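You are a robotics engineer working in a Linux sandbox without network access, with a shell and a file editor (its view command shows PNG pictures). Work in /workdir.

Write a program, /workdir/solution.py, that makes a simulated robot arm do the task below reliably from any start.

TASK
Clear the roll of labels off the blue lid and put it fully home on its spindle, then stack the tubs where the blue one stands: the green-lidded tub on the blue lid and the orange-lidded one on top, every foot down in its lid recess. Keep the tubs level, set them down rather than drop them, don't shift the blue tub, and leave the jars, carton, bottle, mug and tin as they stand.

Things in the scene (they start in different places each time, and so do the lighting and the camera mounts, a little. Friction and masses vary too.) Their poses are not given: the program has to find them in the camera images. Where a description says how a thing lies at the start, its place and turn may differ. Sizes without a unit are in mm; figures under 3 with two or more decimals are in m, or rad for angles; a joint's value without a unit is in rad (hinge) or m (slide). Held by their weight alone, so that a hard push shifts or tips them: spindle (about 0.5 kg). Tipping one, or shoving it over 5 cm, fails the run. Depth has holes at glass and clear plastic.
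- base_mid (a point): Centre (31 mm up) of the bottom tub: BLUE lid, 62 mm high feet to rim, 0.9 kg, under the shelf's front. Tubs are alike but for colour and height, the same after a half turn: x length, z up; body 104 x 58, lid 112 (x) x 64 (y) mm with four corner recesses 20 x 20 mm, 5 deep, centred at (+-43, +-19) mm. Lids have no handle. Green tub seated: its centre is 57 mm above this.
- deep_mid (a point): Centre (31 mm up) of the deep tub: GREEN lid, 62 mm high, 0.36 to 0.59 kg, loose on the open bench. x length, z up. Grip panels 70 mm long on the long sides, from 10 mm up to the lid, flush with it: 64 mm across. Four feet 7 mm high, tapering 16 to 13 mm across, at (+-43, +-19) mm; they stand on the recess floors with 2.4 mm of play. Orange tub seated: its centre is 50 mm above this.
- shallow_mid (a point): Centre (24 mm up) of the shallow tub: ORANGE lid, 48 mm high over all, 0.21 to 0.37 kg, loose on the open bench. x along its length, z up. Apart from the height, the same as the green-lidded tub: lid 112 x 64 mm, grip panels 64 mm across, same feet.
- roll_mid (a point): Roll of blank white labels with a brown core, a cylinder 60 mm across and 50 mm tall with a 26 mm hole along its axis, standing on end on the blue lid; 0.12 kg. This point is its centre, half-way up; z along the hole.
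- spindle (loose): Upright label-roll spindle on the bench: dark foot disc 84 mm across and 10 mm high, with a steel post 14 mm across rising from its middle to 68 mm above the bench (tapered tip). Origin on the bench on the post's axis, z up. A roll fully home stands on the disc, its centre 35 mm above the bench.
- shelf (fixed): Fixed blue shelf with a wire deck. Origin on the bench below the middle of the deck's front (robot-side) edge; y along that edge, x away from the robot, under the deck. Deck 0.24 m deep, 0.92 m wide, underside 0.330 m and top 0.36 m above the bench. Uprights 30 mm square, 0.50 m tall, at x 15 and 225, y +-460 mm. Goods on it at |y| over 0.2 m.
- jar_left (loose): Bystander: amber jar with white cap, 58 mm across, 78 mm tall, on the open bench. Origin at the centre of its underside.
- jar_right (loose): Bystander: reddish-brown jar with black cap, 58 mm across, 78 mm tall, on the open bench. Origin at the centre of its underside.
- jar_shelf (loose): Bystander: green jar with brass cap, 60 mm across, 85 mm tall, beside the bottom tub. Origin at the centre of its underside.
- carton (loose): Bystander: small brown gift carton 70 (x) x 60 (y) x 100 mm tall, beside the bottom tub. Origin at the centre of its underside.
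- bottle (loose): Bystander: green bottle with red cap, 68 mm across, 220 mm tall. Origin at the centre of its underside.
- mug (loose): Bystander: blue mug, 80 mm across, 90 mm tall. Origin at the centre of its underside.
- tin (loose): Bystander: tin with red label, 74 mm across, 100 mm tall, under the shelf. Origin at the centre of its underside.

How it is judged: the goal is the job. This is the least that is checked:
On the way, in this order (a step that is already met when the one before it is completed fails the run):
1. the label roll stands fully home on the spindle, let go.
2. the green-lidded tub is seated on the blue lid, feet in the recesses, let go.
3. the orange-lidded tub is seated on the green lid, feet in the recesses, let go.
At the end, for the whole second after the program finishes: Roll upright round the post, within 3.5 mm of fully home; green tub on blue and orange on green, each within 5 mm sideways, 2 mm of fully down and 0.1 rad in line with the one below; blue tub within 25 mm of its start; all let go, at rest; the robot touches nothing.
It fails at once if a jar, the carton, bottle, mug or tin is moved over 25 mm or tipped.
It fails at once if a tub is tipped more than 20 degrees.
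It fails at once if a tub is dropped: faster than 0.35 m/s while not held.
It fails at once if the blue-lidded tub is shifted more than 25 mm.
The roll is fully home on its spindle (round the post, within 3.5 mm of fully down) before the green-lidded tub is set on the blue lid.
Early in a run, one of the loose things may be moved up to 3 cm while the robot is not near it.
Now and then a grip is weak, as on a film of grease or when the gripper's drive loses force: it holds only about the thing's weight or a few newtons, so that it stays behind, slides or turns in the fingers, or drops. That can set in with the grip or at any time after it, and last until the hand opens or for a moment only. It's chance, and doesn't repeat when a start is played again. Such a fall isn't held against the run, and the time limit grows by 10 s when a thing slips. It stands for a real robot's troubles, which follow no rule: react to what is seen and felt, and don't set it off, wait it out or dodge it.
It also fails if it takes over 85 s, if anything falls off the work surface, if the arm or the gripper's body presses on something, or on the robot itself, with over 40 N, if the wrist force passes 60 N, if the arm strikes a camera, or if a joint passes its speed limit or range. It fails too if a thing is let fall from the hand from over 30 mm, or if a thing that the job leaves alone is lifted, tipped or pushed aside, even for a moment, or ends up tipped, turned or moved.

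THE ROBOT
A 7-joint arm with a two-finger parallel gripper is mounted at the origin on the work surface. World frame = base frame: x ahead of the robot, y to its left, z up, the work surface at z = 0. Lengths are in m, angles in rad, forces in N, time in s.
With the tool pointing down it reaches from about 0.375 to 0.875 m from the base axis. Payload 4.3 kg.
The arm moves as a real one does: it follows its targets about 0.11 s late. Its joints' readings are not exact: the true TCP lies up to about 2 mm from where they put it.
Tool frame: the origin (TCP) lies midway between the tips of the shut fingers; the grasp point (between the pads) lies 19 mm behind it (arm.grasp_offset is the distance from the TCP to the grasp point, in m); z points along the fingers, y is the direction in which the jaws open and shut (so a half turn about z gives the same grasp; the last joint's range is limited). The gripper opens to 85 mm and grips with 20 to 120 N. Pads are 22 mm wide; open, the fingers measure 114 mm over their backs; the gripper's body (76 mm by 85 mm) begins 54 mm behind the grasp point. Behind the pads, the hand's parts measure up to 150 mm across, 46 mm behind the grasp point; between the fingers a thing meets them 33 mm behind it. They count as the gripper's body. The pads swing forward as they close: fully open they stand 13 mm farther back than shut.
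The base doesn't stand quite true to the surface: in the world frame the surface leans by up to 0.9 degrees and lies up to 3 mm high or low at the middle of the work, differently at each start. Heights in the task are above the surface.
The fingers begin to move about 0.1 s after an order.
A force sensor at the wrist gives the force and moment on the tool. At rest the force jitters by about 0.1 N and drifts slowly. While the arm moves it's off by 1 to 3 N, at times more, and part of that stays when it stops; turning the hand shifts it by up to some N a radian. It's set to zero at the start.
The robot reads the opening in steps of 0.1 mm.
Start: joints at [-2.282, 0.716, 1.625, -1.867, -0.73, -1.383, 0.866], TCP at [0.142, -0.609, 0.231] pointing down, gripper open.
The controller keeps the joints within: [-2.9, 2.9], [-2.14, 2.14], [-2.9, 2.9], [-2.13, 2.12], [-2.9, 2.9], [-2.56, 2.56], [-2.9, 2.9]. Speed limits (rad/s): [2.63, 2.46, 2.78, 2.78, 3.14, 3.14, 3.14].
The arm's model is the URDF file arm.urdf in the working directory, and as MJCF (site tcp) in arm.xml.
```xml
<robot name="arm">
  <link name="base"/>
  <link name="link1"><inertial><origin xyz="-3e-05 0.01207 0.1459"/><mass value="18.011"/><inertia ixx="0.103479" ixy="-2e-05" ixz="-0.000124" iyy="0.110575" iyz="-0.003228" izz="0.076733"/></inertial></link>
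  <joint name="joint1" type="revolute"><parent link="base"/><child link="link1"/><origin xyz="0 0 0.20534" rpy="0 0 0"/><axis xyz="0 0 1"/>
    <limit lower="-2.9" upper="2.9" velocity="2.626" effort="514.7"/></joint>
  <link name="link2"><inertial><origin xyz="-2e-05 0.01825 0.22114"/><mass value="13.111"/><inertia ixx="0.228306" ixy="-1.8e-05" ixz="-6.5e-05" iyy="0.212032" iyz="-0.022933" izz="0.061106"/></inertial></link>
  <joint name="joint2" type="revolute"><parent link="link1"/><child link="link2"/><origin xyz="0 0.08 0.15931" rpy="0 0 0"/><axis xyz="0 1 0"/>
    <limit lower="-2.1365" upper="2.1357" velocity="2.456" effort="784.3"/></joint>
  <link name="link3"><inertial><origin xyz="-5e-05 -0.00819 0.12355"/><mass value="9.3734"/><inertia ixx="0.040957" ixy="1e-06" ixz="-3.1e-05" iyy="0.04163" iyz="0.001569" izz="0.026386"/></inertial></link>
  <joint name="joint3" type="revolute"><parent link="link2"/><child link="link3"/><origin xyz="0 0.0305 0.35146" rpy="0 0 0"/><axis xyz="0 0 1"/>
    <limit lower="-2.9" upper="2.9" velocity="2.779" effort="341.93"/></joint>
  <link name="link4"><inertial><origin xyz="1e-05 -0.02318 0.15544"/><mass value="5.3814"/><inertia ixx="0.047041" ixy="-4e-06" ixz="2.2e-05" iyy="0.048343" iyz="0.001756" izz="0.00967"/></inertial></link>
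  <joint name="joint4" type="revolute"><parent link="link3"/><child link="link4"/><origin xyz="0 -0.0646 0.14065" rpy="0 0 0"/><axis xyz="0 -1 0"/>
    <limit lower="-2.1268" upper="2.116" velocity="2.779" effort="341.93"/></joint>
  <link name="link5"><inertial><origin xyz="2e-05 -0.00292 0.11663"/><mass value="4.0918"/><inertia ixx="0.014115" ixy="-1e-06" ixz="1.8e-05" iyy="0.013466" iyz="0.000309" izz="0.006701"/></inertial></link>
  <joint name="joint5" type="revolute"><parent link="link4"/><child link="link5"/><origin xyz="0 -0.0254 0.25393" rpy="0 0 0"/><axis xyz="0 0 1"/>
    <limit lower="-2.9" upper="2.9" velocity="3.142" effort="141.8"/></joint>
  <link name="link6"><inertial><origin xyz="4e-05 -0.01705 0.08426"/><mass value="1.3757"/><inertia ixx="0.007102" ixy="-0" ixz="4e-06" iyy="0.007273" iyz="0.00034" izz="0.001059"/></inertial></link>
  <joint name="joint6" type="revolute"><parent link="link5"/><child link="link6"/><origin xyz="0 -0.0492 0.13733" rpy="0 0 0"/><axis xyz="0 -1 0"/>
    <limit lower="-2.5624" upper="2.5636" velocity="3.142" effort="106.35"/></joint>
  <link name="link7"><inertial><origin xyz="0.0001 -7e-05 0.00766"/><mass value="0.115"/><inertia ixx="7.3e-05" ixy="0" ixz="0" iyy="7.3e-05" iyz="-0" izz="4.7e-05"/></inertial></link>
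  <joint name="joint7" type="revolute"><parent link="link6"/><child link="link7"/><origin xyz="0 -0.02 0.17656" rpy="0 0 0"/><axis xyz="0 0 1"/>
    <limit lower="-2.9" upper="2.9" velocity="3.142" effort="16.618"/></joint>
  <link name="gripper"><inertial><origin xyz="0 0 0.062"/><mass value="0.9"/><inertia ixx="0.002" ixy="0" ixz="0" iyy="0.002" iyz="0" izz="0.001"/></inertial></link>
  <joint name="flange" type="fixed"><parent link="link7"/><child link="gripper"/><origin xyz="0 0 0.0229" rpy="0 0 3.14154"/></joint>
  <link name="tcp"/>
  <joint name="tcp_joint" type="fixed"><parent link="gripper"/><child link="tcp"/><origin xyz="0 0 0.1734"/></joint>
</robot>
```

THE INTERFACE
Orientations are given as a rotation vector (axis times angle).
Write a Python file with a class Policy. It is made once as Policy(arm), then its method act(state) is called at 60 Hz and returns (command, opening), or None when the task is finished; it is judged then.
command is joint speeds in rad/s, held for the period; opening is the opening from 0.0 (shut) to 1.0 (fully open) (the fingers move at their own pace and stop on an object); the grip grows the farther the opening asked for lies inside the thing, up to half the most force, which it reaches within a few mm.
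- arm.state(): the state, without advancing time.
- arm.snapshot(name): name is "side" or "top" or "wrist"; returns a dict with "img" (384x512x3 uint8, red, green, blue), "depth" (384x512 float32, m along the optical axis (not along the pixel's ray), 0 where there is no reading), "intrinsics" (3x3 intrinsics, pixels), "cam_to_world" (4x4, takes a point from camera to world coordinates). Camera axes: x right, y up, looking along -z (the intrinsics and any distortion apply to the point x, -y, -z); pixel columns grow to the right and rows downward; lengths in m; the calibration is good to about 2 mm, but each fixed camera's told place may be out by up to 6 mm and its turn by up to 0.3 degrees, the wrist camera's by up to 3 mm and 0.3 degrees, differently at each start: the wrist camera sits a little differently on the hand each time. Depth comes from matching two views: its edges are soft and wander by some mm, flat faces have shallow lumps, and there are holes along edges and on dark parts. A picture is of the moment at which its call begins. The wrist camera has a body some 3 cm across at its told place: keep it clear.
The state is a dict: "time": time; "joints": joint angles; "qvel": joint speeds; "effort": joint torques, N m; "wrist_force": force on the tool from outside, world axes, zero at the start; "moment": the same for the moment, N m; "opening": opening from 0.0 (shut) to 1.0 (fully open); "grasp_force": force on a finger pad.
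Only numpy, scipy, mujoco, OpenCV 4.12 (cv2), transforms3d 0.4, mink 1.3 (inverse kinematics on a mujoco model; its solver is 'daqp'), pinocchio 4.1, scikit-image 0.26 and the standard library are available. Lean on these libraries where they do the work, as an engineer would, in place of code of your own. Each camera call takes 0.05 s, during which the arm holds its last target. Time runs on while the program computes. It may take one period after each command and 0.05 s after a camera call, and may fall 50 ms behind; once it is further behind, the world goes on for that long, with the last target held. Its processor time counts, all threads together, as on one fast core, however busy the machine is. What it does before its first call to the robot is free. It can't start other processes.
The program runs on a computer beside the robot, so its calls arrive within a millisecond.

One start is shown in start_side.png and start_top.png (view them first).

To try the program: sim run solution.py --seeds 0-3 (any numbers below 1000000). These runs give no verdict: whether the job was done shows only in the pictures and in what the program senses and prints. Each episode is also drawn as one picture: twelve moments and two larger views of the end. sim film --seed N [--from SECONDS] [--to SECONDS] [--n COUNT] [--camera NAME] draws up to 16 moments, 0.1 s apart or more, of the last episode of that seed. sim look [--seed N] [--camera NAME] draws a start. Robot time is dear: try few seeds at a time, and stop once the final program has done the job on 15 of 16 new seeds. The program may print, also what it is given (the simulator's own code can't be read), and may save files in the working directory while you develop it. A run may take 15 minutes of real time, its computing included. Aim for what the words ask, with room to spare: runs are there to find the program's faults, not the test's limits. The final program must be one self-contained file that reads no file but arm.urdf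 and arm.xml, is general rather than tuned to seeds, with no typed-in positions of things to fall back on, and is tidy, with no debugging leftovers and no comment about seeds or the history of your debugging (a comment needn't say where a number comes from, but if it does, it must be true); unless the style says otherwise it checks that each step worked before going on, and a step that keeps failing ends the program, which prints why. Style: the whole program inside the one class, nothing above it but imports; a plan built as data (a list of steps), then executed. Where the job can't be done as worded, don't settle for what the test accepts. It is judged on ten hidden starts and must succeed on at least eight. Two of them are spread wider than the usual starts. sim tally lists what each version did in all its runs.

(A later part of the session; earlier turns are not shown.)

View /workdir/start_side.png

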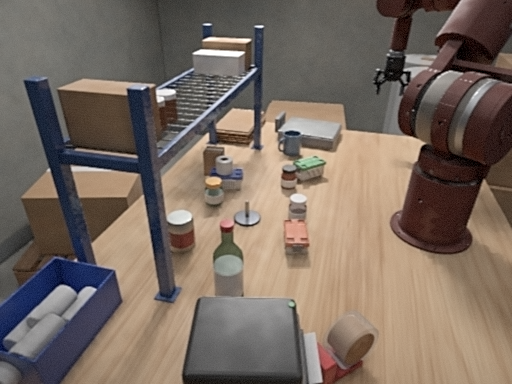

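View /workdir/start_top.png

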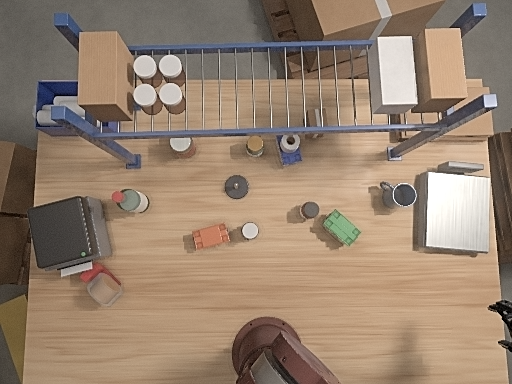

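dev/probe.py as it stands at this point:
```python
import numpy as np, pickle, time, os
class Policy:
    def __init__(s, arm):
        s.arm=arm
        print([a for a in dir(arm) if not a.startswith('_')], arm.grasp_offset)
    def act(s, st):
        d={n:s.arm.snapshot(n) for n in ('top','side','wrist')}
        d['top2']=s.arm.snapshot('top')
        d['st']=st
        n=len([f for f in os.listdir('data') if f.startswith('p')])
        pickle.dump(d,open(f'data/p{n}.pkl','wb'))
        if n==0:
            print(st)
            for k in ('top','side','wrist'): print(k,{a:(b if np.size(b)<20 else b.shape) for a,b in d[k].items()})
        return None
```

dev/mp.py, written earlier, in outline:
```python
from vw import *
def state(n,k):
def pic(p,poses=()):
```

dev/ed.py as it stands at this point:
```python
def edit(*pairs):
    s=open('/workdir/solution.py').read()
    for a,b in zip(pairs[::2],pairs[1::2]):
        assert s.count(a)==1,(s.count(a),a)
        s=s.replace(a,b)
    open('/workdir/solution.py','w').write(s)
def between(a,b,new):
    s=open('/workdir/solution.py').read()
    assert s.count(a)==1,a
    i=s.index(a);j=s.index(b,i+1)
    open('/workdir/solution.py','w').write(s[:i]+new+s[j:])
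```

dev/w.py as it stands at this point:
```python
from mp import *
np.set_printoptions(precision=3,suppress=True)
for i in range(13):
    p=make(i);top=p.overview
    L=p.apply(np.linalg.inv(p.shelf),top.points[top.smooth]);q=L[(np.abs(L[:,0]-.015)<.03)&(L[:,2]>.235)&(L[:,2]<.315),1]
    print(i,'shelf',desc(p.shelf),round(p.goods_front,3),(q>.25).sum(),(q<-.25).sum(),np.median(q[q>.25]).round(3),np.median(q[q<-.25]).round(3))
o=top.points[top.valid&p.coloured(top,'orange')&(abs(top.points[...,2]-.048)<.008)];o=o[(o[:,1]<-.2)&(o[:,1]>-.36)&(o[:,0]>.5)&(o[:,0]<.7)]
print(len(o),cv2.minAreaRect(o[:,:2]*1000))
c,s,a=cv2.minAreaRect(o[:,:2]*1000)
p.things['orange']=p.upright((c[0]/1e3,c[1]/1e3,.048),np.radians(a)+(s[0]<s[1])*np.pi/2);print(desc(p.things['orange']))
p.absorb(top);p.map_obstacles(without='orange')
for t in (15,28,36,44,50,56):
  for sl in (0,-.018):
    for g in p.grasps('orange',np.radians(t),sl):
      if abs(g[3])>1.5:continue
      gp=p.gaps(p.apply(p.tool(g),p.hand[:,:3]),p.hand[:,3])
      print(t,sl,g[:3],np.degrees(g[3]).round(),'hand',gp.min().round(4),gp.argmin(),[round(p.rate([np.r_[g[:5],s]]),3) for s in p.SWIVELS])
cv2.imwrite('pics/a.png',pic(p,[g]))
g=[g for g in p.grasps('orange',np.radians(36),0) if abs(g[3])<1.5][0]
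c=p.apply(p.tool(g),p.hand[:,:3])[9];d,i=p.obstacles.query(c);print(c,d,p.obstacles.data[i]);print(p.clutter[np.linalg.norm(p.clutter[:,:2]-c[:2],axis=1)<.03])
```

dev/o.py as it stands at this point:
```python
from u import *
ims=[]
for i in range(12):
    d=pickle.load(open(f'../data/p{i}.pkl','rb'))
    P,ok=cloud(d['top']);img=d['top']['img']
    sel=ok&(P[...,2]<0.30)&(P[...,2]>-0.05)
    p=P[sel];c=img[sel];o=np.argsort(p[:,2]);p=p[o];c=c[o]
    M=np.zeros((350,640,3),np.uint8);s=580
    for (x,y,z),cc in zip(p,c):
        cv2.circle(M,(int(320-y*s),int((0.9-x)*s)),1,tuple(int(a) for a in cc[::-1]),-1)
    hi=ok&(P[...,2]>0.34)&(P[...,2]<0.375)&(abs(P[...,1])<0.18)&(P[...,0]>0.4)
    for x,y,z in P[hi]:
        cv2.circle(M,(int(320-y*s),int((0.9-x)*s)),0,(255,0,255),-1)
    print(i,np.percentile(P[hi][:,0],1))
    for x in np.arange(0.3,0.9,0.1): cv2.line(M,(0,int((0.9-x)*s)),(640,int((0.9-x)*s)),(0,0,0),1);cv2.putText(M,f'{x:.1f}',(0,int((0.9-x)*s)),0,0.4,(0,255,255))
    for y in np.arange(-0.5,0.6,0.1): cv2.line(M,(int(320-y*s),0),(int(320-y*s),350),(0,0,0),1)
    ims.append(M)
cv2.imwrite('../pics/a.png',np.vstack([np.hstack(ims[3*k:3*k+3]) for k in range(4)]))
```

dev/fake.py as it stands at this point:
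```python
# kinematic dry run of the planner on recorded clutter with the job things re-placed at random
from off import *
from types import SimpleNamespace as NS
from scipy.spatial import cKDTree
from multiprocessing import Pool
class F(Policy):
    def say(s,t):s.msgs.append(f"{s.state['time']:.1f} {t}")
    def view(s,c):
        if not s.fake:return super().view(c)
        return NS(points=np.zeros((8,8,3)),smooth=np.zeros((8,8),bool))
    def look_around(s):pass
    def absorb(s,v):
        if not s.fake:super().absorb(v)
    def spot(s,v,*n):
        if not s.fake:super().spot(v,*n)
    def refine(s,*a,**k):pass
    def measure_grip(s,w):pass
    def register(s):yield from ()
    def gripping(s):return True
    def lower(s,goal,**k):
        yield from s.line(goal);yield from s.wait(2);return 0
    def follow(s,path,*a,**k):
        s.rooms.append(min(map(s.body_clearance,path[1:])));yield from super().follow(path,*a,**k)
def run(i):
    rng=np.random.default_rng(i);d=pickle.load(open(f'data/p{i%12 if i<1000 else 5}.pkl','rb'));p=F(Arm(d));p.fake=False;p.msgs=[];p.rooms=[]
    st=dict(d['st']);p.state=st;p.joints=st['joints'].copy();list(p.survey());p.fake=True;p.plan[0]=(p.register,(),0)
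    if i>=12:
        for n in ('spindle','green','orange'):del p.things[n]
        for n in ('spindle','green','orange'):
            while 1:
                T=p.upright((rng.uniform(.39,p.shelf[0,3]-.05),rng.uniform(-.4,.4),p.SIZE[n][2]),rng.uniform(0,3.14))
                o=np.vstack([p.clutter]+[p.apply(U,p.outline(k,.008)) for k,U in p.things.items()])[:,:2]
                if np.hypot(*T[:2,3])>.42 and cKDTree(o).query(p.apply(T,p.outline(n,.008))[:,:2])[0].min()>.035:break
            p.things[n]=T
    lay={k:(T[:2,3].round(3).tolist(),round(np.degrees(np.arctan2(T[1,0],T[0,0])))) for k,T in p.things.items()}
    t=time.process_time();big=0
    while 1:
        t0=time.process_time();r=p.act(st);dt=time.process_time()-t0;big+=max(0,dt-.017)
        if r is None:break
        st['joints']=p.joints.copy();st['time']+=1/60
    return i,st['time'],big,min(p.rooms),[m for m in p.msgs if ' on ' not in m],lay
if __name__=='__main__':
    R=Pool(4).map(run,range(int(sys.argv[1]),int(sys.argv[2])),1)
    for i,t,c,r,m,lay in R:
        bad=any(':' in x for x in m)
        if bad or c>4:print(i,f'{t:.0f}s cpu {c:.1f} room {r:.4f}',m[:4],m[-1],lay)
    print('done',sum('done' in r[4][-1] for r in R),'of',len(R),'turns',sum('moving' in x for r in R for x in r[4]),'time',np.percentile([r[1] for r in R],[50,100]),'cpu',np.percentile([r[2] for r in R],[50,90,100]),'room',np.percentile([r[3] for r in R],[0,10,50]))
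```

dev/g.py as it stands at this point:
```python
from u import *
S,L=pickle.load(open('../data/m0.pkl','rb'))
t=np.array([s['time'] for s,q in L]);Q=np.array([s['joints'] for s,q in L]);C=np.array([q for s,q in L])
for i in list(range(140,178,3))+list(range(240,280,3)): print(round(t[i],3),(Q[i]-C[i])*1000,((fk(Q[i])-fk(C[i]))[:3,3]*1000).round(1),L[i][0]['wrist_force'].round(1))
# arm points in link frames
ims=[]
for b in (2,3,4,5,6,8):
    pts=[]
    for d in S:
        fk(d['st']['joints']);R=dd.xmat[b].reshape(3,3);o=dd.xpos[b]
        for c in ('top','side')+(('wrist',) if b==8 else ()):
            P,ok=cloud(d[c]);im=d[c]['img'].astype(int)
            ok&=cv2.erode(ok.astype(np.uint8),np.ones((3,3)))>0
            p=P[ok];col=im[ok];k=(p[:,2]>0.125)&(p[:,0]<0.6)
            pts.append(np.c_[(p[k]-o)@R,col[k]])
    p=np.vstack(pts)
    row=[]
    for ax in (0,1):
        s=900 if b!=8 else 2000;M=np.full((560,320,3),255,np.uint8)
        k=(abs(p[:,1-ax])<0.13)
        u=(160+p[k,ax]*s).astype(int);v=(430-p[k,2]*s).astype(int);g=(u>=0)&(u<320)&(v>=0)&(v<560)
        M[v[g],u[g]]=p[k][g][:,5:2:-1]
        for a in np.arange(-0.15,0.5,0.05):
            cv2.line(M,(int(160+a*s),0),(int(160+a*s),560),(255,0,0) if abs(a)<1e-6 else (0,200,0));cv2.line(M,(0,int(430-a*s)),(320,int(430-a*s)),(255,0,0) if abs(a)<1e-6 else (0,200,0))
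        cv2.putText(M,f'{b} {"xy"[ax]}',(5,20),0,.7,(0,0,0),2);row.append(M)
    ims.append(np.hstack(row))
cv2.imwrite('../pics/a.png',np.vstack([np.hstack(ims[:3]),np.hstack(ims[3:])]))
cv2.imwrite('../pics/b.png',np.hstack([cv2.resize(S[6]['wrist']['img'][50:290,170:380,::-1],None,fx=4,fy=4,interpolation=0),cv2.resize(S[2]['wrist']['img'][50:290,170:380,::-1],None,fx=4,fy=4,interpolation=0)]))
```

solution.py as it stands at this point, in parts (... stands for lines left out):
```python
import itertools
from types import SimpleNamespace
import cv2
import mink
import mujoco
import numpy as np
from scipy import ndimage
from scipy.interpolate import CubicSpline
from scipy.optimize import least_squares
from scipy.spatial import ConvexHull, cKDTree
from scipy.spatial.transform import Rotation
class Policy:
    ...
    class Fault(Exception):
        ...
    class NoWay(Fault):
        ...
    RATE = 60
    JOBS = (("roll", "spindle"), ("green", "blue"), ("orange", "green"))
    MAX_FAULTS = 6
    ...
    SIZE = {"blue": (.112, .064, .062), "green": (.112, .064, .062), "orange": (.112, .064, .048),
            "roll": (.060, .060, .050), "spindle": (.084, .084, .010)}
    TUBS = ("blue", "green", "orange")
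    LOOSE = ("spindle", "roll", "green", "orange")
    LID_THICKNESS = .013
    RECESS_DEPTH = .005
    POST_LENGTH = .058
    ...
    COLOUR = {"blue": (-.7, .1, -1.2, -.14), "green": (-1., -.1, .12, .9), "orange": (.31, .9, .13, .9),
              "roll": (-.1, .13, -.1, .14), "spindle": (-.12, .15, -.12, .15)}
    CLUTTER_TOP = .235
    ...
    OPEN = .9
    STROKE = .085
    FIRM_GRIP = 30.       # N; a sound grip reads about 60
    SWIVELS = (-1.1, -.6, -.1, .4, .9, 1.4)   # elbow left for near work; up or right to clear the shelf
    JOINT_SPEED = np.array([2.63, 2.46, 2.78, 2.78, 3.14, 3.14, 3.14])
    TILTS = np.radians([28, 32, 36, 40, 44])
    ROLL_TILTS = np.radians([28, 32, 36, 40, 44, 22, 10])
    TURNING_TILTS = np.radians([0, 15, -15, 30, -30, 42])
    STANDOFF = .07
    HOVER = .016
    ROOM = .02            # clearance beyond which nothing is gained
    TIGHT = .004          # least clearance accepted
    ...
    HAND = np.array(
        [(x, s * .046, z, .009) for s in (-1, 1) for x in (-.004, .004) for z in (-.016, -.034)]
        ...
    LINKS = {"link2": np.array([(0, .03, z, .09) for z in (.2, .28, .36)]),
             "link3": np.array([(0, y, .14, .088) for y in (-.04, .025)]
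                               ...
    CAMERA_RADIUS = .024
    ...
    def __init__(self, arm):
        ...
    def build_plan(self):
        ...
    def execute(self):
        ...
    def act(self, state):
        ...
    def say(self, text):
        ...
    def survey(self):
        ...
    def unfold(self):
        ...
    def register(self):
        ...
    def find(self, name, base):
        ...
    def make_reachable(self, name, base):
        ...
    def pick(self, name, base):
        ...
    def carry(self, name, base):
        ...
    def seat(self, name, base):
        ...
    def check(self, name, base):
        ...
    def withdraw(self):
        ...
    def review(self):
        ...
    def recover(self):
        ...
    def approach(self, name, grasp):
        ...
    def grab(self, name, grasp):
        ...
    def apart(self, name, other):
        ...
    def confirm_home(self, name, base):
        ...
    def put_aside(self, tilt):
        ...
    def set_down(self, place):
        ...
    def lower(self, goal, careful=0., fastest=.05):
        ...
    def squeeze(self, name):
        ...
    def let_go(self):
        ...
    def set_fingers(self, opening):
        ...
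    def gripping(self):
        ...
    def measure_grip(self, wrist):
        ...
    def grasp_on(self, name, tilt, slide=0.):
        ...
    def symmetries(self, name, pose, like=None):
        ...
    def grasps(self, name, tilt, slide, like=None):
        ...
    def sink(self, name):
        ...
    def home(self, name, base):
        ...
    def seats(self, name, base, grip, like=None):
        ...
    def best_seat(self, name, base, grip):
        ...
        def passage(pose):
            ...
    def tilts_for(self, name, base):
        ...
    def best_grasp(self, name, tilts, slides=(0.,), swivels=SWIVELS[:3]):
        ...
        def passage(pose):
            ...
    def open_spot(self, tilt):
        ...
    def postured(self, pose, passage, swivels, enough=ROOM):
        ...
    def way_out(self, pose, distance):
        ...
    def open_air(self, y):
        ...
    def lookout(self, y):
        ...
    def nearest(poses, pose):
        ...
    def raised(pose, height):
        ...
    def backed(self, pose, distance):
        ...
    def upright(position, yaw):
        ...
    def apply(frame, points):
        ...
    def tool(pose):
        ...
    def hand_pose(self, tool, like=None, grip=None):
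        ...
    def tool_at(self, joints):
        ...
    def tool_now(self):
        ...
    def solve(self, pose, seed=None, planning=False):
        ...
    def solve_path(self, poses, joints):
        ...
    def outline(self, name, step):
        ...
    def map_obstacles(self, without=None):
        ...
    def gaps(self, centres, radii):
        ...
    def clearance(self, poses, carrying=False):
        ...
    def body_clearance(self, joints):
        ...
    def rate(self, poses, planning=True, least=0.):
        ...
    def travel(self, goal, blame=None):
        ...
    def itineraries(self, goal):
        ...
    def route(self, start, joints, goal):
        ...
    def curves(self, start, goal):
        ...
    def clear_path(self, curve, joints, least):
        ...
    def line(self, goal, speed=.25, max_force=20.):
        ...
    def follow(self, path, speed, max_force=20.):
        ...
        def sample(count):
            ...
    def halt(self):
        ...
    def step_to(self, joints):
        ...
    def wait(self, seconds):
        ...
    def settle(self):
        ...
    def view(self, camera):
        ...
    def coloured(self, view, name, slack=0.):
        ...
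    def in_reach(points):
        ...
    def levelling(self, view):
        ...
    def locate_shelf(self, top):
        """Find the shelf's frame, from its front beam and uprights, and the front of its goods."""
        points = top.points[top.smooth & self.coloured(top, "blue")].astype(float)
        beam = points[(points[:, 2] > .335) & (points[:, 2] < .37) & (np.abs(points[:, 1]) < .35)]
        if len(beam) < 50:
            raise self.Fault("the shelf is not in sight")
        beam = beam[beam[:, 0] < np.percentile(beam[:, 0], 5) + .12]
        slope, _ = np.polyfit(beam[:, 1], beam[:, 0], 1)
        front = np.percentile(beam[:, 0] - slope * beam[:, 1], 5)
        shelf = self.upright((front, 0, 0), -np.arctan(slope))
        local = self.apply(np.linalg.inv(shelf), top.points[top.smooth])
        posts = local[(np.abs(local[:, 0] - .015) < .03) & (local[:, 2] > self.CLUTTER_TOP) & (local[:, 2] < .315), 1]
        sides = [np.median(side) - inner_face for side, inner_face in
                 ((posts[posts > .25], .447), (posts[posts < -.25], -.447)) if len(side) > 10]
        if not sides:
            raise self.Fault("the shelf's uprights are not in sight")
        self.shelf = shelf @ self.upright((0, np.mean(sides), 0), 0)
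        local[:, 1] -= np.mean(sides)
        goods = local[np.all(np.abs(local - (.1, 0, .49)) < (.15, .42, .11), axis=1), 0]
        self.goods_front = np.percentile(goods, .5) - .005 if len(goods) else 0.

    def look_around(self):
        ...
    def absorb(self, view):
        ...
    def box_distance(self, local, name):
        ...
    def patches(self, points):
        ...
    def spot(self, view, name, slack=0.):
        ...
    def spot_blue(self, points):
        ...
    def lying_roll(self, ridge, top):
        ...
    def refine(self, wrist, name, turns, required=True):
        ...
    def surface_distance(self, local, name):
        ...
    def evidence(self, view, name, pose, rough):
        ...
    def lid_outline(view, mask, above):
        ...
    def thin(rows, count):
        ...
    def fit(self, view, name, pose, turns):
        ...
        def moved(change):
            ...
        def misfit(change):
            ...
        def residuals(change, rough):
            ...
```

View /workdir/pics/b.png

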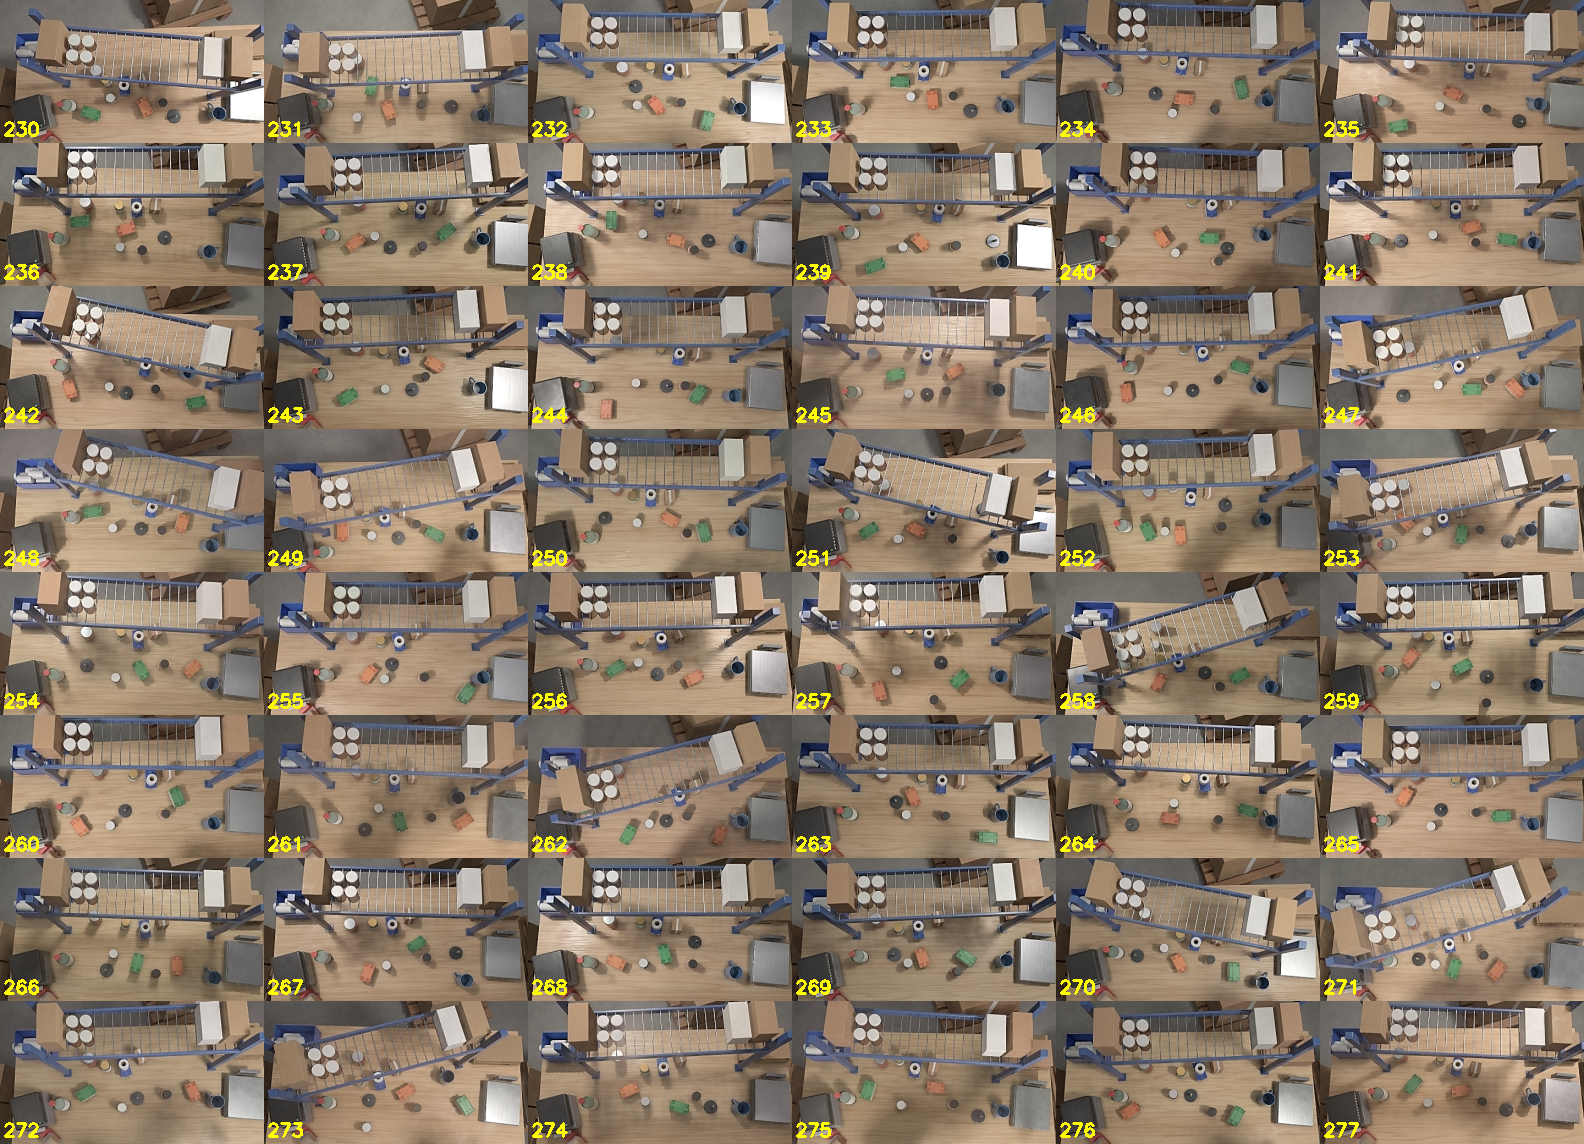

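```bash
cd /workdir; for s in 204 210 213 218 226 229 230 231 242 247 248 249 251 253 258 262 270 271 273; do sim run dev/probe.py --seeds $s | head -1; done; ls data | grep -c '^p'; cd dev; cat > w.py <<'E'
from mp import *
np.set_printoptions(precision=3,suppress=True)
SE=[105,204,210,213,218,226,229,230,231,242,247,248,249,251,253,258,262,270,271,273]
ims=[]
for i,s in enumerate(SE):
    try:p=make(12+i)
    except Exception as e:print(s,repr(e));continue
    print(12+i,s,'shelf',desc(p.shelf)[:-12],round(p.goods_front,3),{k:(np.linalg.inv(p.shelf)@T)[:2,3].round(2).tolist() for k,T in p.things.items()})
    im=p.arm.d['top']['img'][...,::-1].copy();v=p.overview
    def pr(P):
        c=p.apply(np.linalg.inv(v.frame),P);return ((c@v.lens.T)[:,:2]/c[:,2:]).round().astype(np.int32)
    for n,T in p.things.items():cv2.polylines(im,[cv2.convexHull(pr(p.apply(T,p.outline(n,.01)[::2])))],True,(0,255,255),1)
    cv2.polylines(im,[pr(p.apply(p.shelf,np.array([[0,-.445,0],[0,-.445,.36],[0,.445,.36],[0,.445,0]])))],False,(0,0,255),1)
    im=im[50:290,50:460].copy();cv2.putText(im,f'{12+i}:{s}',(3,235),0,.6,(0,255,255),2);ims.append(im)
while len(ims)%4:ims.append(ims[0]*0)
cv2.imwrite('pics/a.png',np.vstack([np.hstack(ims[i:i+4]) for i in range(0,len(ims),4)]))
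E
python w.py
```

View /workdir/pics/a.png

```text
seed 204: ran (1.5 s)
seed 210: ran (1.5 s)
seed 213: ran (1.5 s)
seed 218: ran (1.5 s)
seed 226: ran (1.5 s)
seed 229: ran (1.5 s)
seed 230: ran (1.5 s)
seed 231: ran (1.5 s)
seed 242: ran (1.5 s)
seed 247: ran (1.5 s)
seed 248: ran (1.5 s)
seed 249: ran (1.5 s)
seed 251: ran (1.5 s)
seed 253: ran (1.5 s)
seed 258: ran (1.5 s)
seed 262: ran (1.5 s)
seed 270: ran (1.5 s)
seed 271: ran (1.5 s)
seed 273: ran (1.5 s)
32
12 105 shelf [582.988  75.43    0.   ] yaw -10.3 0.033 {'blue': [0.03, -0.06], 'spindle': [-0.11, -0.02], 'roll': [0.02, -0.06], 'green': [-0.1, 0.16]}
13 204 shelf [590.367   7.991   0.   ] yaw 12.9 0.032 {'blue': [0.02, -0.06], 'spindle': [-0.28, -0.27], 'roll': [0.03, -0.06], 'green': [-0.12, 0.02], 'orange': [-0.11, 0.27]}
14 210 shelf [545.54  -31.334   0.   ] yaw -16.9 0.032 {'blue': [0.02, 0.01], 'spindle': [-0.12, 0.28], 'roll': [0.02, 0.01], 'green': [-0.13, 0.06], 'orange': [-0.04, -0.25]}
15 213 shelf [526.217  10.501   0.   ] yaw 12.8 0.032 {'blue': [0.03, 0.07], 'spindle': [-0.17, -0.3], 'roll': [0.01, 0.06], 'orange': [-0.1, 0.01]}
16 218 shelf [541.958  44.332   0.   ] yaw -11.3 0.033 {'blue': [0.02, -0.04], 'spindle': [-0.13, 0.02], 'roll': [0.02, -0.05], 'orange': [-0.11, 0.31]}
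17 226 shelf [544.926  23.66    0.   ] yaw 18.2 0.031 {'blue': [0.03, -0.07], 'roll': [0.02, -0.08], 'green': [-0.33, -0.35], 'orange': [-0.04, 0.07]}
18 229 shelf [534.809  81.203   0.   ] yaw -16.2 0.033 {'blue': [0.04, -0.02], 'spindle': [-0.07, -0.15], 'roll': [0.01, -0.03], 'green': [-0.07, 0.22]}
19 230 shelf [527.336  16.127   0.   ] yaw -6.7 0.033 {'blue': [0.03, 0.08], 'spindle': [-0.13, -0.24], 'roll': [0.01, 0.08], 'green': [-0.16, 0.27], 'orange': [-0.09, -0.05]}
20 231 shelf [539.52    7.309   0.   ] yaw 1.9 0.031 {'blue': [0.03, -0.01], 'spindle': [-0.1, -0.3], 'orange': [-0.11, 0.09]}
21 242 shelf [557.66   -1.373   0.   ] yaw -11.0 0.032 {'blue': [0.03, -0.04], 'spindle': [-0.15, 0.03], 'roll': [0.03, -0.03], 'green': [-0.11, -0.38], 'orange': [-0.2, 0.38]}
22 247 shelf [564.304  26.619   0.   ] yaw 11.5 0.033 {'blue': [0.03, -0.04], 'spindle': [-0.09, 0.33], 'roll': [0.02, -0.04], 'green': [-0.14, -0.09], 'orange': [-0.18, -0.35]}
23 248 shelf [571.005 -39.372   0.   ] yaw -14.3 0.032 {'blue': [0.03, -0.03], 'spindle': [-0.11, 0.0], 'roll': [0.02, -0.04], 'green': [-0.08, 0.31], 'orange': [-0.01, -0.24]}
24 249 shelf [540.493  16.249   0.   ] yaw 9.4 0.032 {'blue': [0.04, 0.08], 'spindle': [-0.1, 0.02], 'roll': [0.02, 0.07], 'green': [-0.12, -0.2], 'orange': [-0.01, 0.35]}
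25 251 shelf [538.167  51.687   0.   ] yaw -13.1 0.032 {'blue': [0.03, -0.05], 'roll': [0.02, -0.05], 'green': [-0.16, 0.3], 'orange': [-0.08, 0.02]}
253 Fault("the shelf's uprights are not in sight")
27 258 shelf [532.898  18.028   0.   ] yaw 18.3 0.032 {'blue': [0.03, 0.08], 'spindle': [-0.08, -0.06], 'roll': [0.01, 0.08], 'green': [-0.16, -0.25], 'orange': [-0.05, 0.23]}
28 262 shelf [535.62   -8.222   0.   ] yaw 15.2 0.032 {'blue': [0.04, -0.1], 'spindle': [-0.08, 0.02], 'green': [-0.11, 0.26], 'orange': [-0.25, -0.27]}
29 270 shelf [553.448  50.753   0.   ] yaw -12.4 0.032 {'blue': [0.02, -0.06], 'spindle': [-0.14, 0.28], 'roll': [0.01, -0.07], 'green': [-0.12, -0.33], 'orange': [-0.13, 0.01]}
30 271 shelf [560.236  49.392   0.   ] yaw 18.7 0.032 {'blue': [0.02, 0.01], 'spindle': [-0.01, 0.21], 'roll': [0.01, 0.0], 'green': [-0.13, 0.02], 'orange': [-0.22, -0.22]}
31 273 shelf [562.822  46.097   0.   ] yaw 16.4 0.031 {'blue': [0.04, 0.06], 'spindle': [-0.06, 0.15], 'green': [-0.24, -0.4], 'orange': [-0.07, -0.08]}
```

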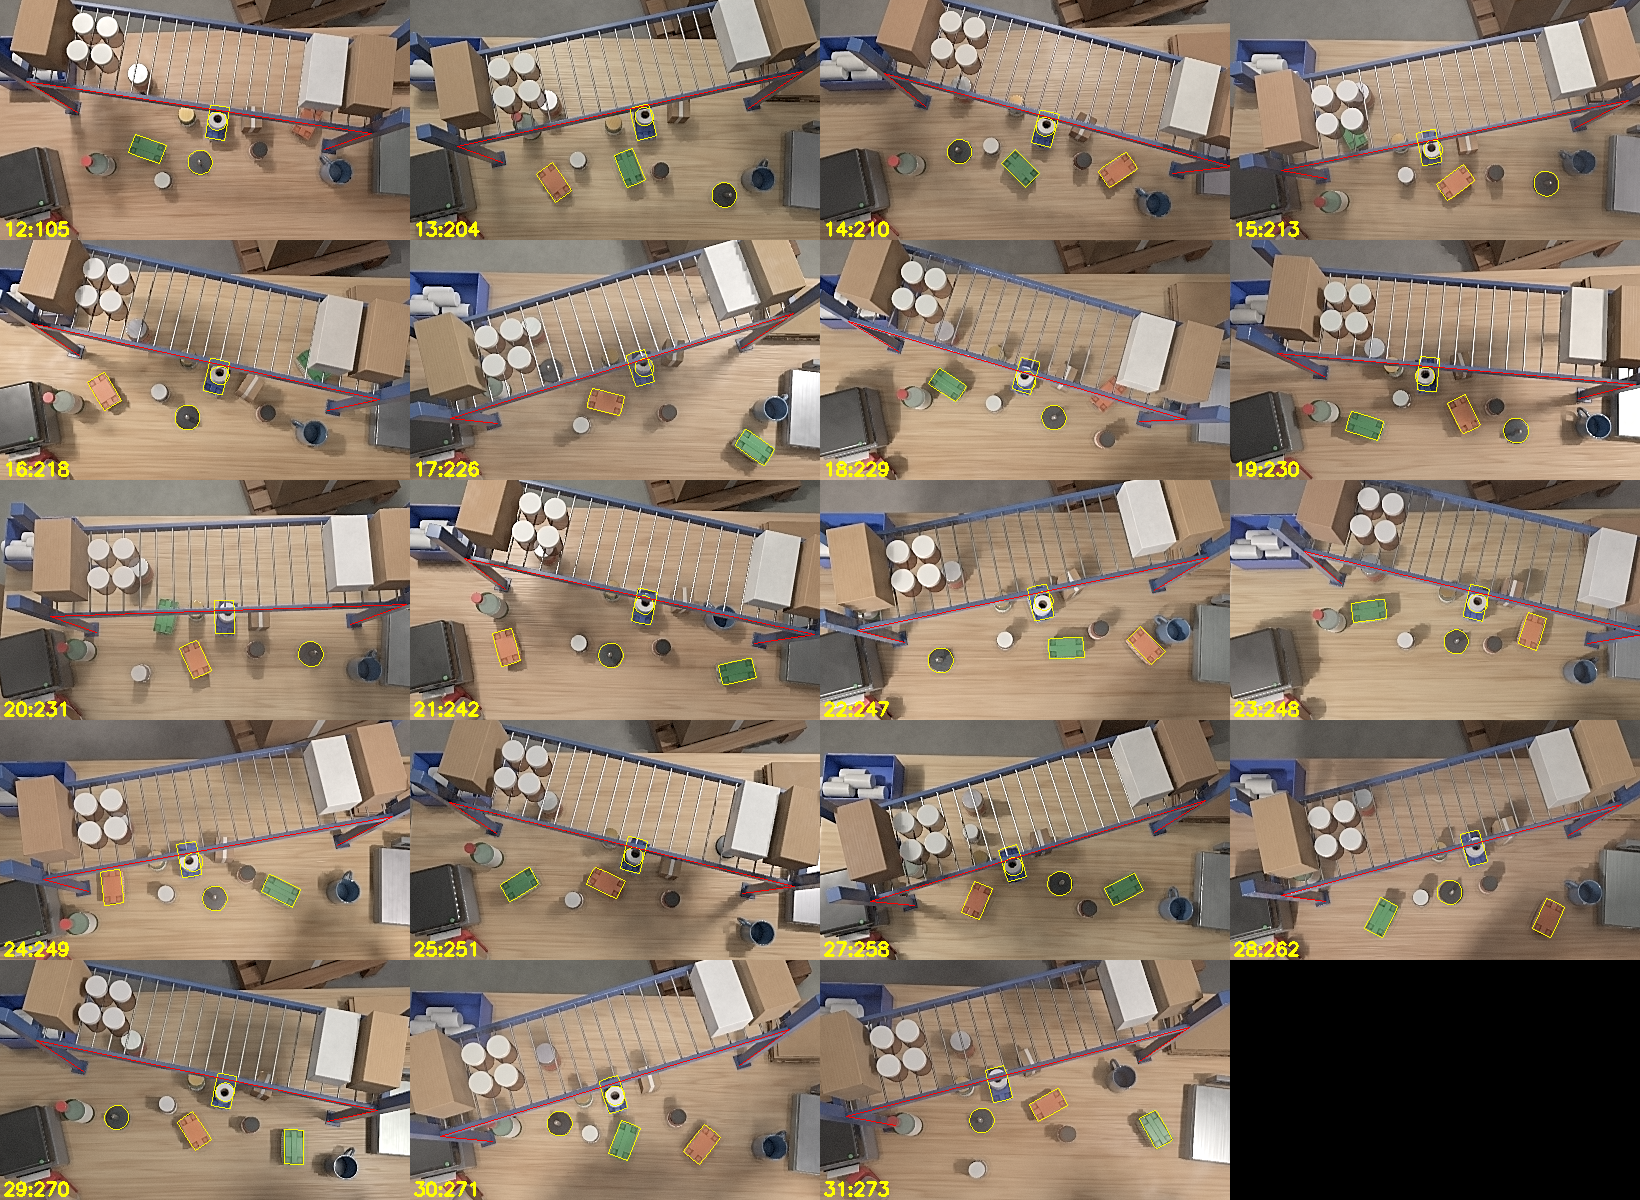

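```bash
cd /workdir/dev; cat > w2.py <<'E'
from mp import *
ims=[]
for i in (15,17,25,26,27,30):
    d=pickle.load(open(f'data/p{i}.pkl','rb'));s=d['side'];P,ok=cloud(s)
    ims.append(np.hstack([s['img'][...,::-1],zcol(P[...,2],ok,0,.25)])[:300]);
print(s['cam_to_world'],d['top']['cam_to_world'],d['wrist']['intrinsics'],make(0).camera)
cv2.imwrite('pics/a.png',np.vstack([np.hstack(ims[i:i+2]) for i in (0,2,4)]))
E
python w2.py
sed -i "s/st=dict(d\['st'\]);/st=dict(d['st']);st['grasp_force']=60;/" fake.py
python - <<'E'
s=open('fake.py').read()
s=s.replace("""f'data/p{i%12 if i<1000 else 5}.pkl'""","""f'data/p{i%12 if i<1000 else 5 if i<2000 else 12+i%20}.pkl'""")
s=s.replace("""    if i>=12:
        for n in ('spindle','green','orange'):del p.things[n]
        for n in ('spindle','green','orange'):
""","""    if 'roll' not in p.things:p.things['roll']=p.things['blue']@p.upright((0,0,.05),0)
    if i>=12:
        for n in ('spindle','green','orange'):
            if not 2000<=i<2020:p.things.pop(n,0)
        for n in [n for n in ('spindle','green','orange') if n not in p.things]:
""")
s=s.replace("rng.uniform(.39,p.shelf[0,3]-.05)","rng.uniform(.39,p.shelf[0,3]-.05 if i<2000 else .59)")
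s=s.replace("if np.hypot(*T[:2,3])>.42 and","if np.hypot(*T[:2,3])>.42 and abs((np.linalg.inv(p.shelf)@T)[1,3])<.38 and")
s=s.replace("lay={k:(T[:2,3].round(3).tolist()","lay={k:((np.linalg.inv(p.shelf)@T)[:2,3].round(2).tolist()")
s=s.replace("m[:4],m[-1]","m[:3],m[-1]")
open('fake.py','w').write(s)
E
cat > w3.py <<'E'
from mp import *
d=pickle.load(open('data/p26.pkl','rb'));p=Policy(Arm(d));p.state=d['st'];p.joints=d['st']['joints'].copy()
try:list(p.survey())
except Exception as e:print(e)
top=p.overview;im=d['top']['img'][...,::-1].copy();m=im.copy();m[p.coloured(top,'blue')&top.smooth]=(0,0,255)
cv2.imwrite('pics/b.png',cv2.resize(np.hstack([m,zcol(top.points[...,2],top.valid,0,.55)]),None,fx=1.5,fy=1.5))
E
python w3.py
```

View /workdir/pics/a.png

View /workdir/pics/b.png

```text
[[-0.9798  0.0997 -0.1736  0.3154]
 [-0.2002 -0.4756  0.8566  1.0521]
 [ 0.0029  0.874   0.4859  0.6698]
 [ 0.      0.      0.      1.    ]] [[ 0.0289  0.9896 -0.1412  0.3845]
 [-0.9995  0.0272 -0.0139  0.0508]
 [-0.01    0.1415  0.9899  1.2043]
 [ 0.      0.      0.      1.    ]] [[311.6975   0.     254.0454]
 [  0.     311.6975 190.1449]
 [  0.       0.       1.    ]] [[ 0.0002  0.9559  0.2936  0.0748]
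 [ 1.      0.     -0.0006 -0.0018]
 [-0.0006  0.2936 -0.9559 -0.1427]
 [ 0.      0.      0.      1.    ]]
the shelf's uprights are not in sight
```

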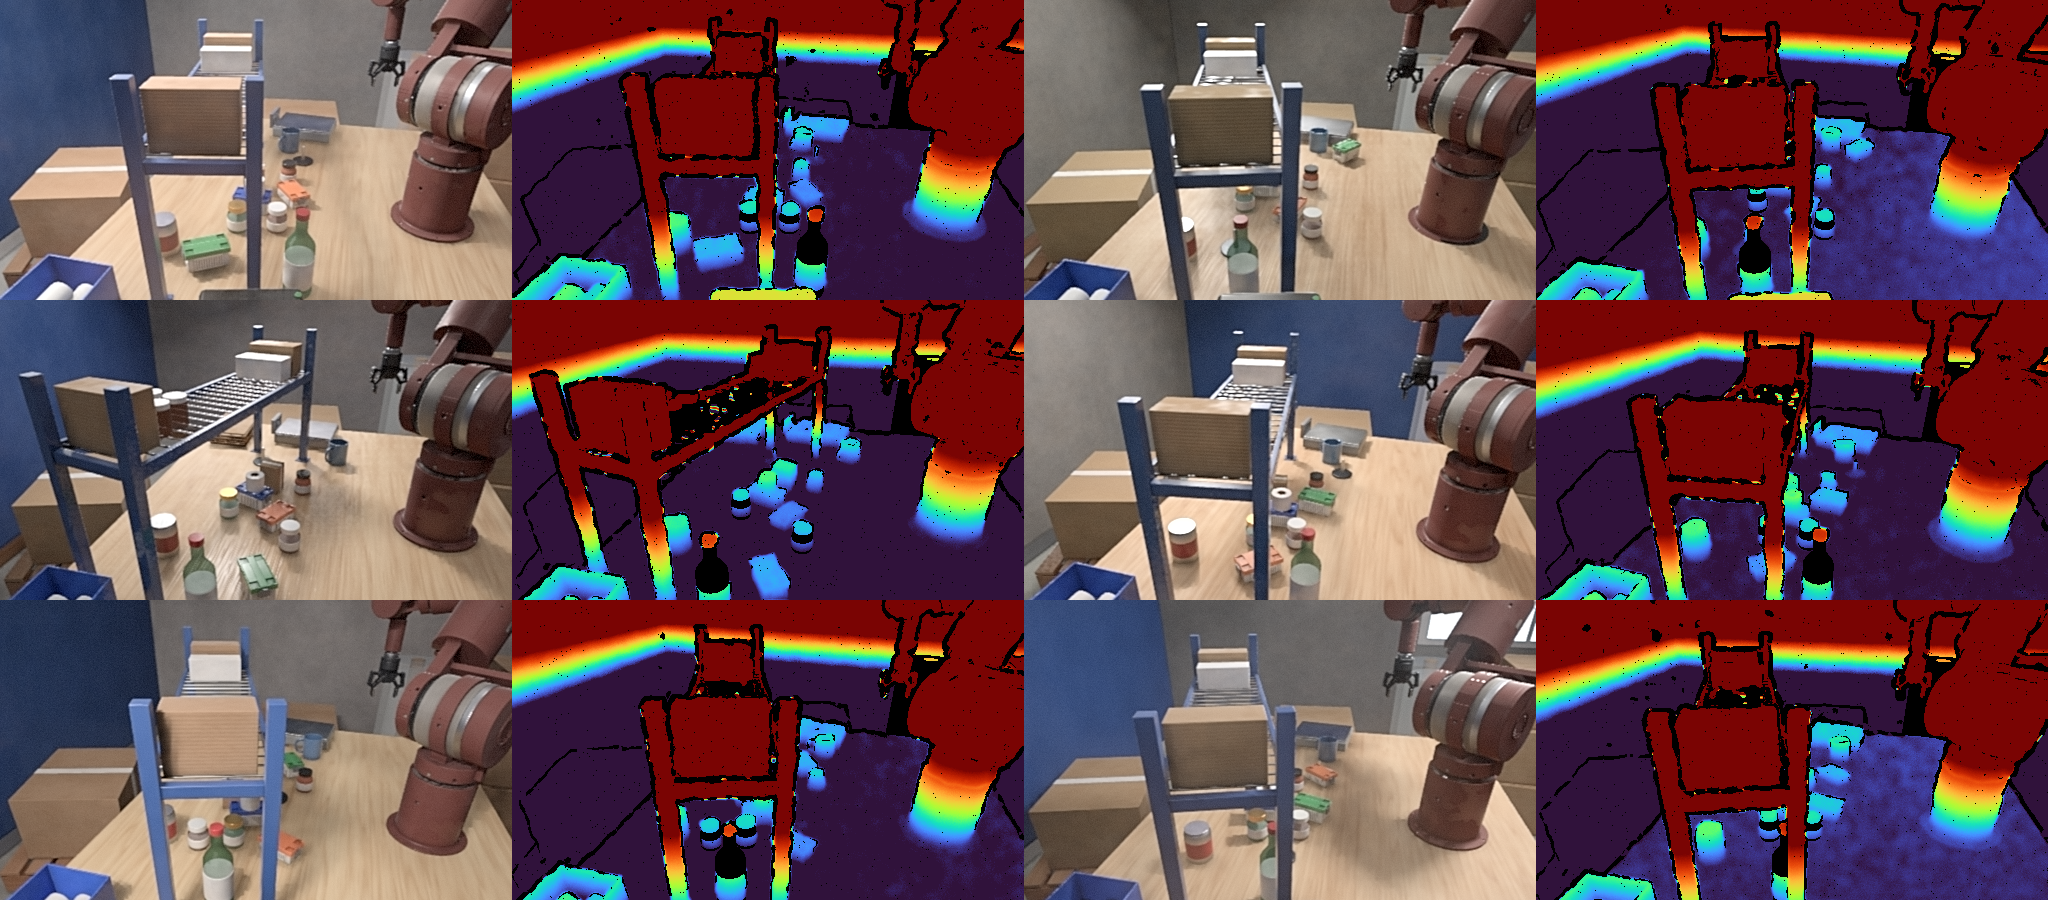

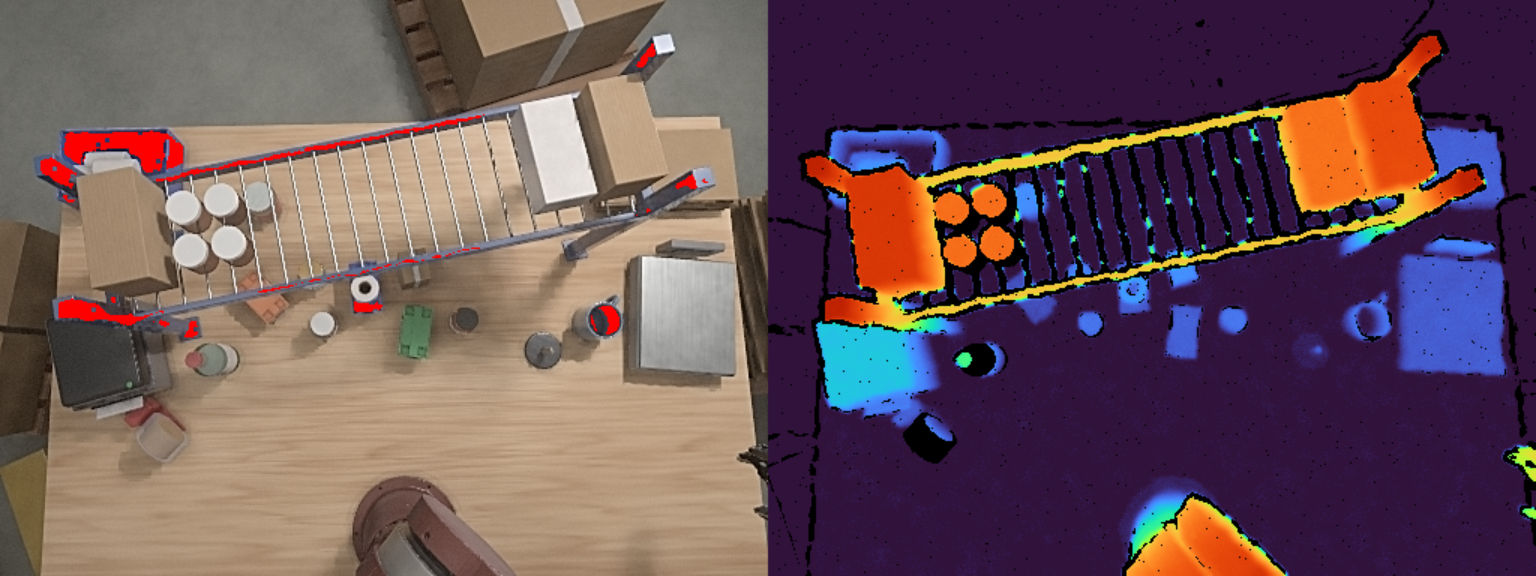

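```bash
cd /workdir/dev; python - <<'E'
from ed import *
between('''        points = top.points[top.smooth & self.coloured(top, "blue")].astype(float)''','''        posts = local''','''        points = top.points[top.smooth].astype(float)
        deck = points[(np.abs(points[:, 2] - .355) < .012) & (np.abs(points[:, 1]) < .35) & (points[:, 0] > .3)]
        if len(deck) < 50:
            raise self.Fault("the shelf is not in sight")
        behind = deck[:, 0] - np.arange(-.7, .7, .02)[:, None] * deck[:, 1]
        foremost = behind < np.percentile(behind, 2, axis=1, keepdims=True) + .025
        beam = deck[foremost[foremost.sum(axis=1).argmax()]]
        slope, _ = np.polyfit(beam[:, 1], beam[:, 0], 1)
        front = np.percentile(beam[:, 0] - slope * beam[:, 1], 5)
        shelf = self.upright((front, 0, 0), -np.arctan(slope))
        local = self.apply(np.linalg.inv(shelf), points)
''')
E
cat > w3.py <<'E'
from mp import *
for i in range(32):
    p=make(i);top=p.overview
    L=p.apply(np.linalg.inv(p.shelf),top.points[top.smooth]);q=L[(np.abs(L[:,0]-.015)<.03)&(L[:,2]>.235)&(L[:,2]<.315)]
    t=L[(np.abs(L[:,0]-.015)<.04)&(abs(L[:,2]-.5)<.008)&(abs(L[:,1])>.44)]
    print(i,'shelf',desc(p.shelf)[:-11],round(p.goods_front,3),[(len(a),np.median(a[:,:2],0).round(3)) for a in (q[q[:,1]>.25],q[q[:,1]<-.25],t[t[:,1]>0],t[t[:,1]<0])])
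E
python w3.py 2>/dev/null; OMP_NUM_THREADS=1 OPENBLAS_NUM_THREADS=1 timeout 1800 python fake.py 2000 2020
```

```text
0 shelf [644.2332 -13.7261   0.    ] yaw -3.03 0.034 [(78, array([0.003, 0.448])), (130, array([ 0.006, -0.448])), (130, array([0.012, 0.458])), (143, array([ 0.011, -0.453]))]
1 shelf [636.6941 -11.1908   0.    ] yaw -2.47 0.033 [(102, array([0.004, 0.446])), (84, array([ 0.006, -0.446])), (130, array([0.01 , 0.452])), (49, array([ 0.012, -0.446]))]
2 shelf [637.5275  34.3545   0.    ] yaw 2.73 0.034 [(88, array([0.006, 0.448])), (104, array([ 0.005, -0.448])), (149, array([0.012, 0.456])), (154, array([ 0.01 , -0.454]))]
3 shelf [630.9863 -19.3835   0.    ] yaw 0.65 0.033 [(86, array([0.003, 0.445])), (68, array([ 0.002, -0.445])), (112, array([0.011, 0.456])), (109, array([ 0.012, -0.451]))]
4 shelf [645.4772   1.2245   0.    ] yaw -2.78 0.033 [(84, array([0.004, 0.447])), (87, array([ 0.004, -0.447])), (110, array([0.01 , 0.454])), (141, array([ 0.014, -0.453]))]
5 shelf [611.5919   2.7671   0.    ] yaw 2.54 0.033 [(82, array([0.005, 0.446])), (82, array([ 0.004, -0.446])), (131, array([0.012, 0.451])), (115, array([ 0.011, -0.456]))]
6 shelf [639.6384  -8.2927   0.    ] yaw -0.42 0.032 [(106, array([0.006, 0.445])), (99, array([ 0.003, -0.445])), (120, array([0.01 , 0.454])), (118, array([ 0.013, -0.457]))]
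7 shelf [641.3496  24.3504   0.    ] yaw -1.39 0.033 [(91, array([0.005, 0.447])), (113, array([ 0.003, -0.447])), (115, array([0.011, 0.453])), (140, array([ 0.011, -0.455]))]
8 shelf [634.7489  24.7438   0.    ] yaw 1.72 0.033 [(73, array([0.003, 0.444])), (73, array([ 0.002, -0.444])), (104, array([0.013, 0.454])), (119, array([ 0.011, -0.453]))]
9 shelf [652.219   -7.3814   0.    ] yaw 1.48 0.034 [(76, array([0.004, 0.448])), (103, array([ 0.005, -0.448])), (116, array([0.013, 0.455])), (106, array([ 0.011, -0.456]))]
10 shelf [646.1485 -15.8705   0.    ] yaw -2.03 0.034 [(90, array([0.003, 0.446])), (116, array([ 0.005, -0.446])), (116, array([0.012, 0.457])), (144, array([ 0.012, -0.455]))]
11 shelf [626.0104   1.1654   0.    ] yaw -2.75 0.032 [(63, array([0.003, 0.446])), (98, array([ 0.004, -0.446])), (121, array([0.012, 0.455])), (126, array([ 0.012, -0.455]))]
12 shelf [581.7738  75.6464   0.    ] yaw -10.31 0.034 [(50, array([0.006, 0.449])), (63, array([ 0.002, -0.449])), (115, array([0.013, 0.453])), (156, array([ 0.012, -0.454]))]
13 shelf [589.3985   7.7716   0.    ] yaw 12.93 0.032 [(53, array([0.   , 0.445])), (52, array([ 0.007, -0.445])), (170, array([0.01 , 0.452])), (95, array([ 0.013, -0.455]))]
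14 shelf [545.408 -31.291   0.   ] yaw -16.97 0.032 [(37, array([0.004, 0.445])), (38, array([ 0.005, -0.445])), (121, array([0.012, 0.454])), (147, array([ 0.011, -0.451]))]
15 shelf [525.4994  10.3313   0.    ] yaw 12.92 0.032 [(15, array([0.004, 0.445])), (17, array([-0.   , -0.445])), (131, array([0.012, 0.451])), (114, array([ 0.009, -0.455]))]
16 shelf [541.9389  44.3383   0.    ] yaw -11.40 0.033 [(48, array([0.004, 0.449])), (34, array([ 0.   , -0.449])), (129, array([0.01 , 0.453])), (157, array([ 0.011, -0.456]))]
17 shelf [543.3545  23.1489   0.    ] yaw 18.05 0.033 [(38, array([-0.   ,  0.444])), (14, array([ 0.004, -0.444])), (166, array([0.011, 0.452])), (122, array([ 0.012, -0.454]))]
18 shelf [535.5917  80.9773   0.    ] yaw -16.33 0.032 [(9, array([0.005, 0.447])), (12, array([ 0.001, -0.447])), (107, array([0.012, 0.454])), (157, array([ 0.008, -0.455]))]
19 shelf [527.3862  16.1205   0.    ] yaw -6.74 0.033 [(38, array([0.003, 0.446])), (25, array([ 0.002, -0.446])), (128, array([0.012, 0.45 ])), (150, array([ 0.011, -0.456]))]
20 shelf [538.379    7.2749   0.    ] yaw 1.88 0.032 [(27, array([0.   , 0.447])), (30, array([ 0.002, -0.447])), (136, array([0.012, 0.456])), (167, array([ 0.013, -0.453]))]
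21 shelf [557.2689  -1.2989   0.    ] yaw -11.04 0.033 [(51, array([0.003, 0.446])), (32, array([ 0.001, -0.446])), (139, array([0.012, 0.453])), (120, array([ 0.008, -0.457]))]
22 shelf [564.0248  26.561    0.    ] yaw 11.59 0.033 [(57, array([0.001, 0.445])), (50, array([ 0.003, -0.445])), (129, array([0.011, 0.456])), (112, array([ 0.012, -0.453]))]
23 shelf [570.7537 -39.3093   0.    ] yaw -14.30 0.032 [(45, array([0.   , 0.447])), (62, array([ 0.005, -0.447])), (125, array([0.012, 0.456])), (40, array([ 0.007, -0.445]))]
24 shelf [539.8218  16.1384   0.    ] yaw 9.42 0.032 [(35, array([-0.001,  0.447])), (20, array([ 0.005, -0.447])), (155, array([0.011, 0.454])), (90, array([ 0.011, -0.454]))]
25 shelf [538.0536  51.712    0.    ] yaw -13.08 0.032 [(29, array([0.003, 0.447])), (52, array([ 0.   , -0.447])), (94, array([0.011, 0.45 ])), (143, array([ 0.012, -0.455]))]
multiprocessing.pool.RemoteTraceback: 
"""
Traceback (most recent call last):
  File "/workdir/dev/fake.py", line 26, in run
    st=dict(d['st']);st['grasp_force']=60;p.state=st;p.joints=st['joints'].copy();list(p.survey());p.fake=True;p.plan[0]=(p.register,(),0)
                                                                                  ~~~~^^^^^^^^^^^^
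  File "/workdir/solution.py", line 163, in survey
    self.locate_shelf(top)
    ~~~~~~~~~~~~~~~~~^^^^^
  File "/workdir/solution.py", line 979, in locate_shelf
    raise self.Fault("the shelf's uprights are not in sight")
solution.Policy.Fault: the shelf's uprights are not in sight
"""

The above exception was the direct cause of the following exception:

Traceback (most recent call last):
  File "/workdir/dev/fake.py", line 45, in <module>
    R=Pool(4).map(run,range(int(sys.argv[1]),int(sys.argv[2])),1)
solution.Policy.Fault: the shelf's uprights are not in sight
```

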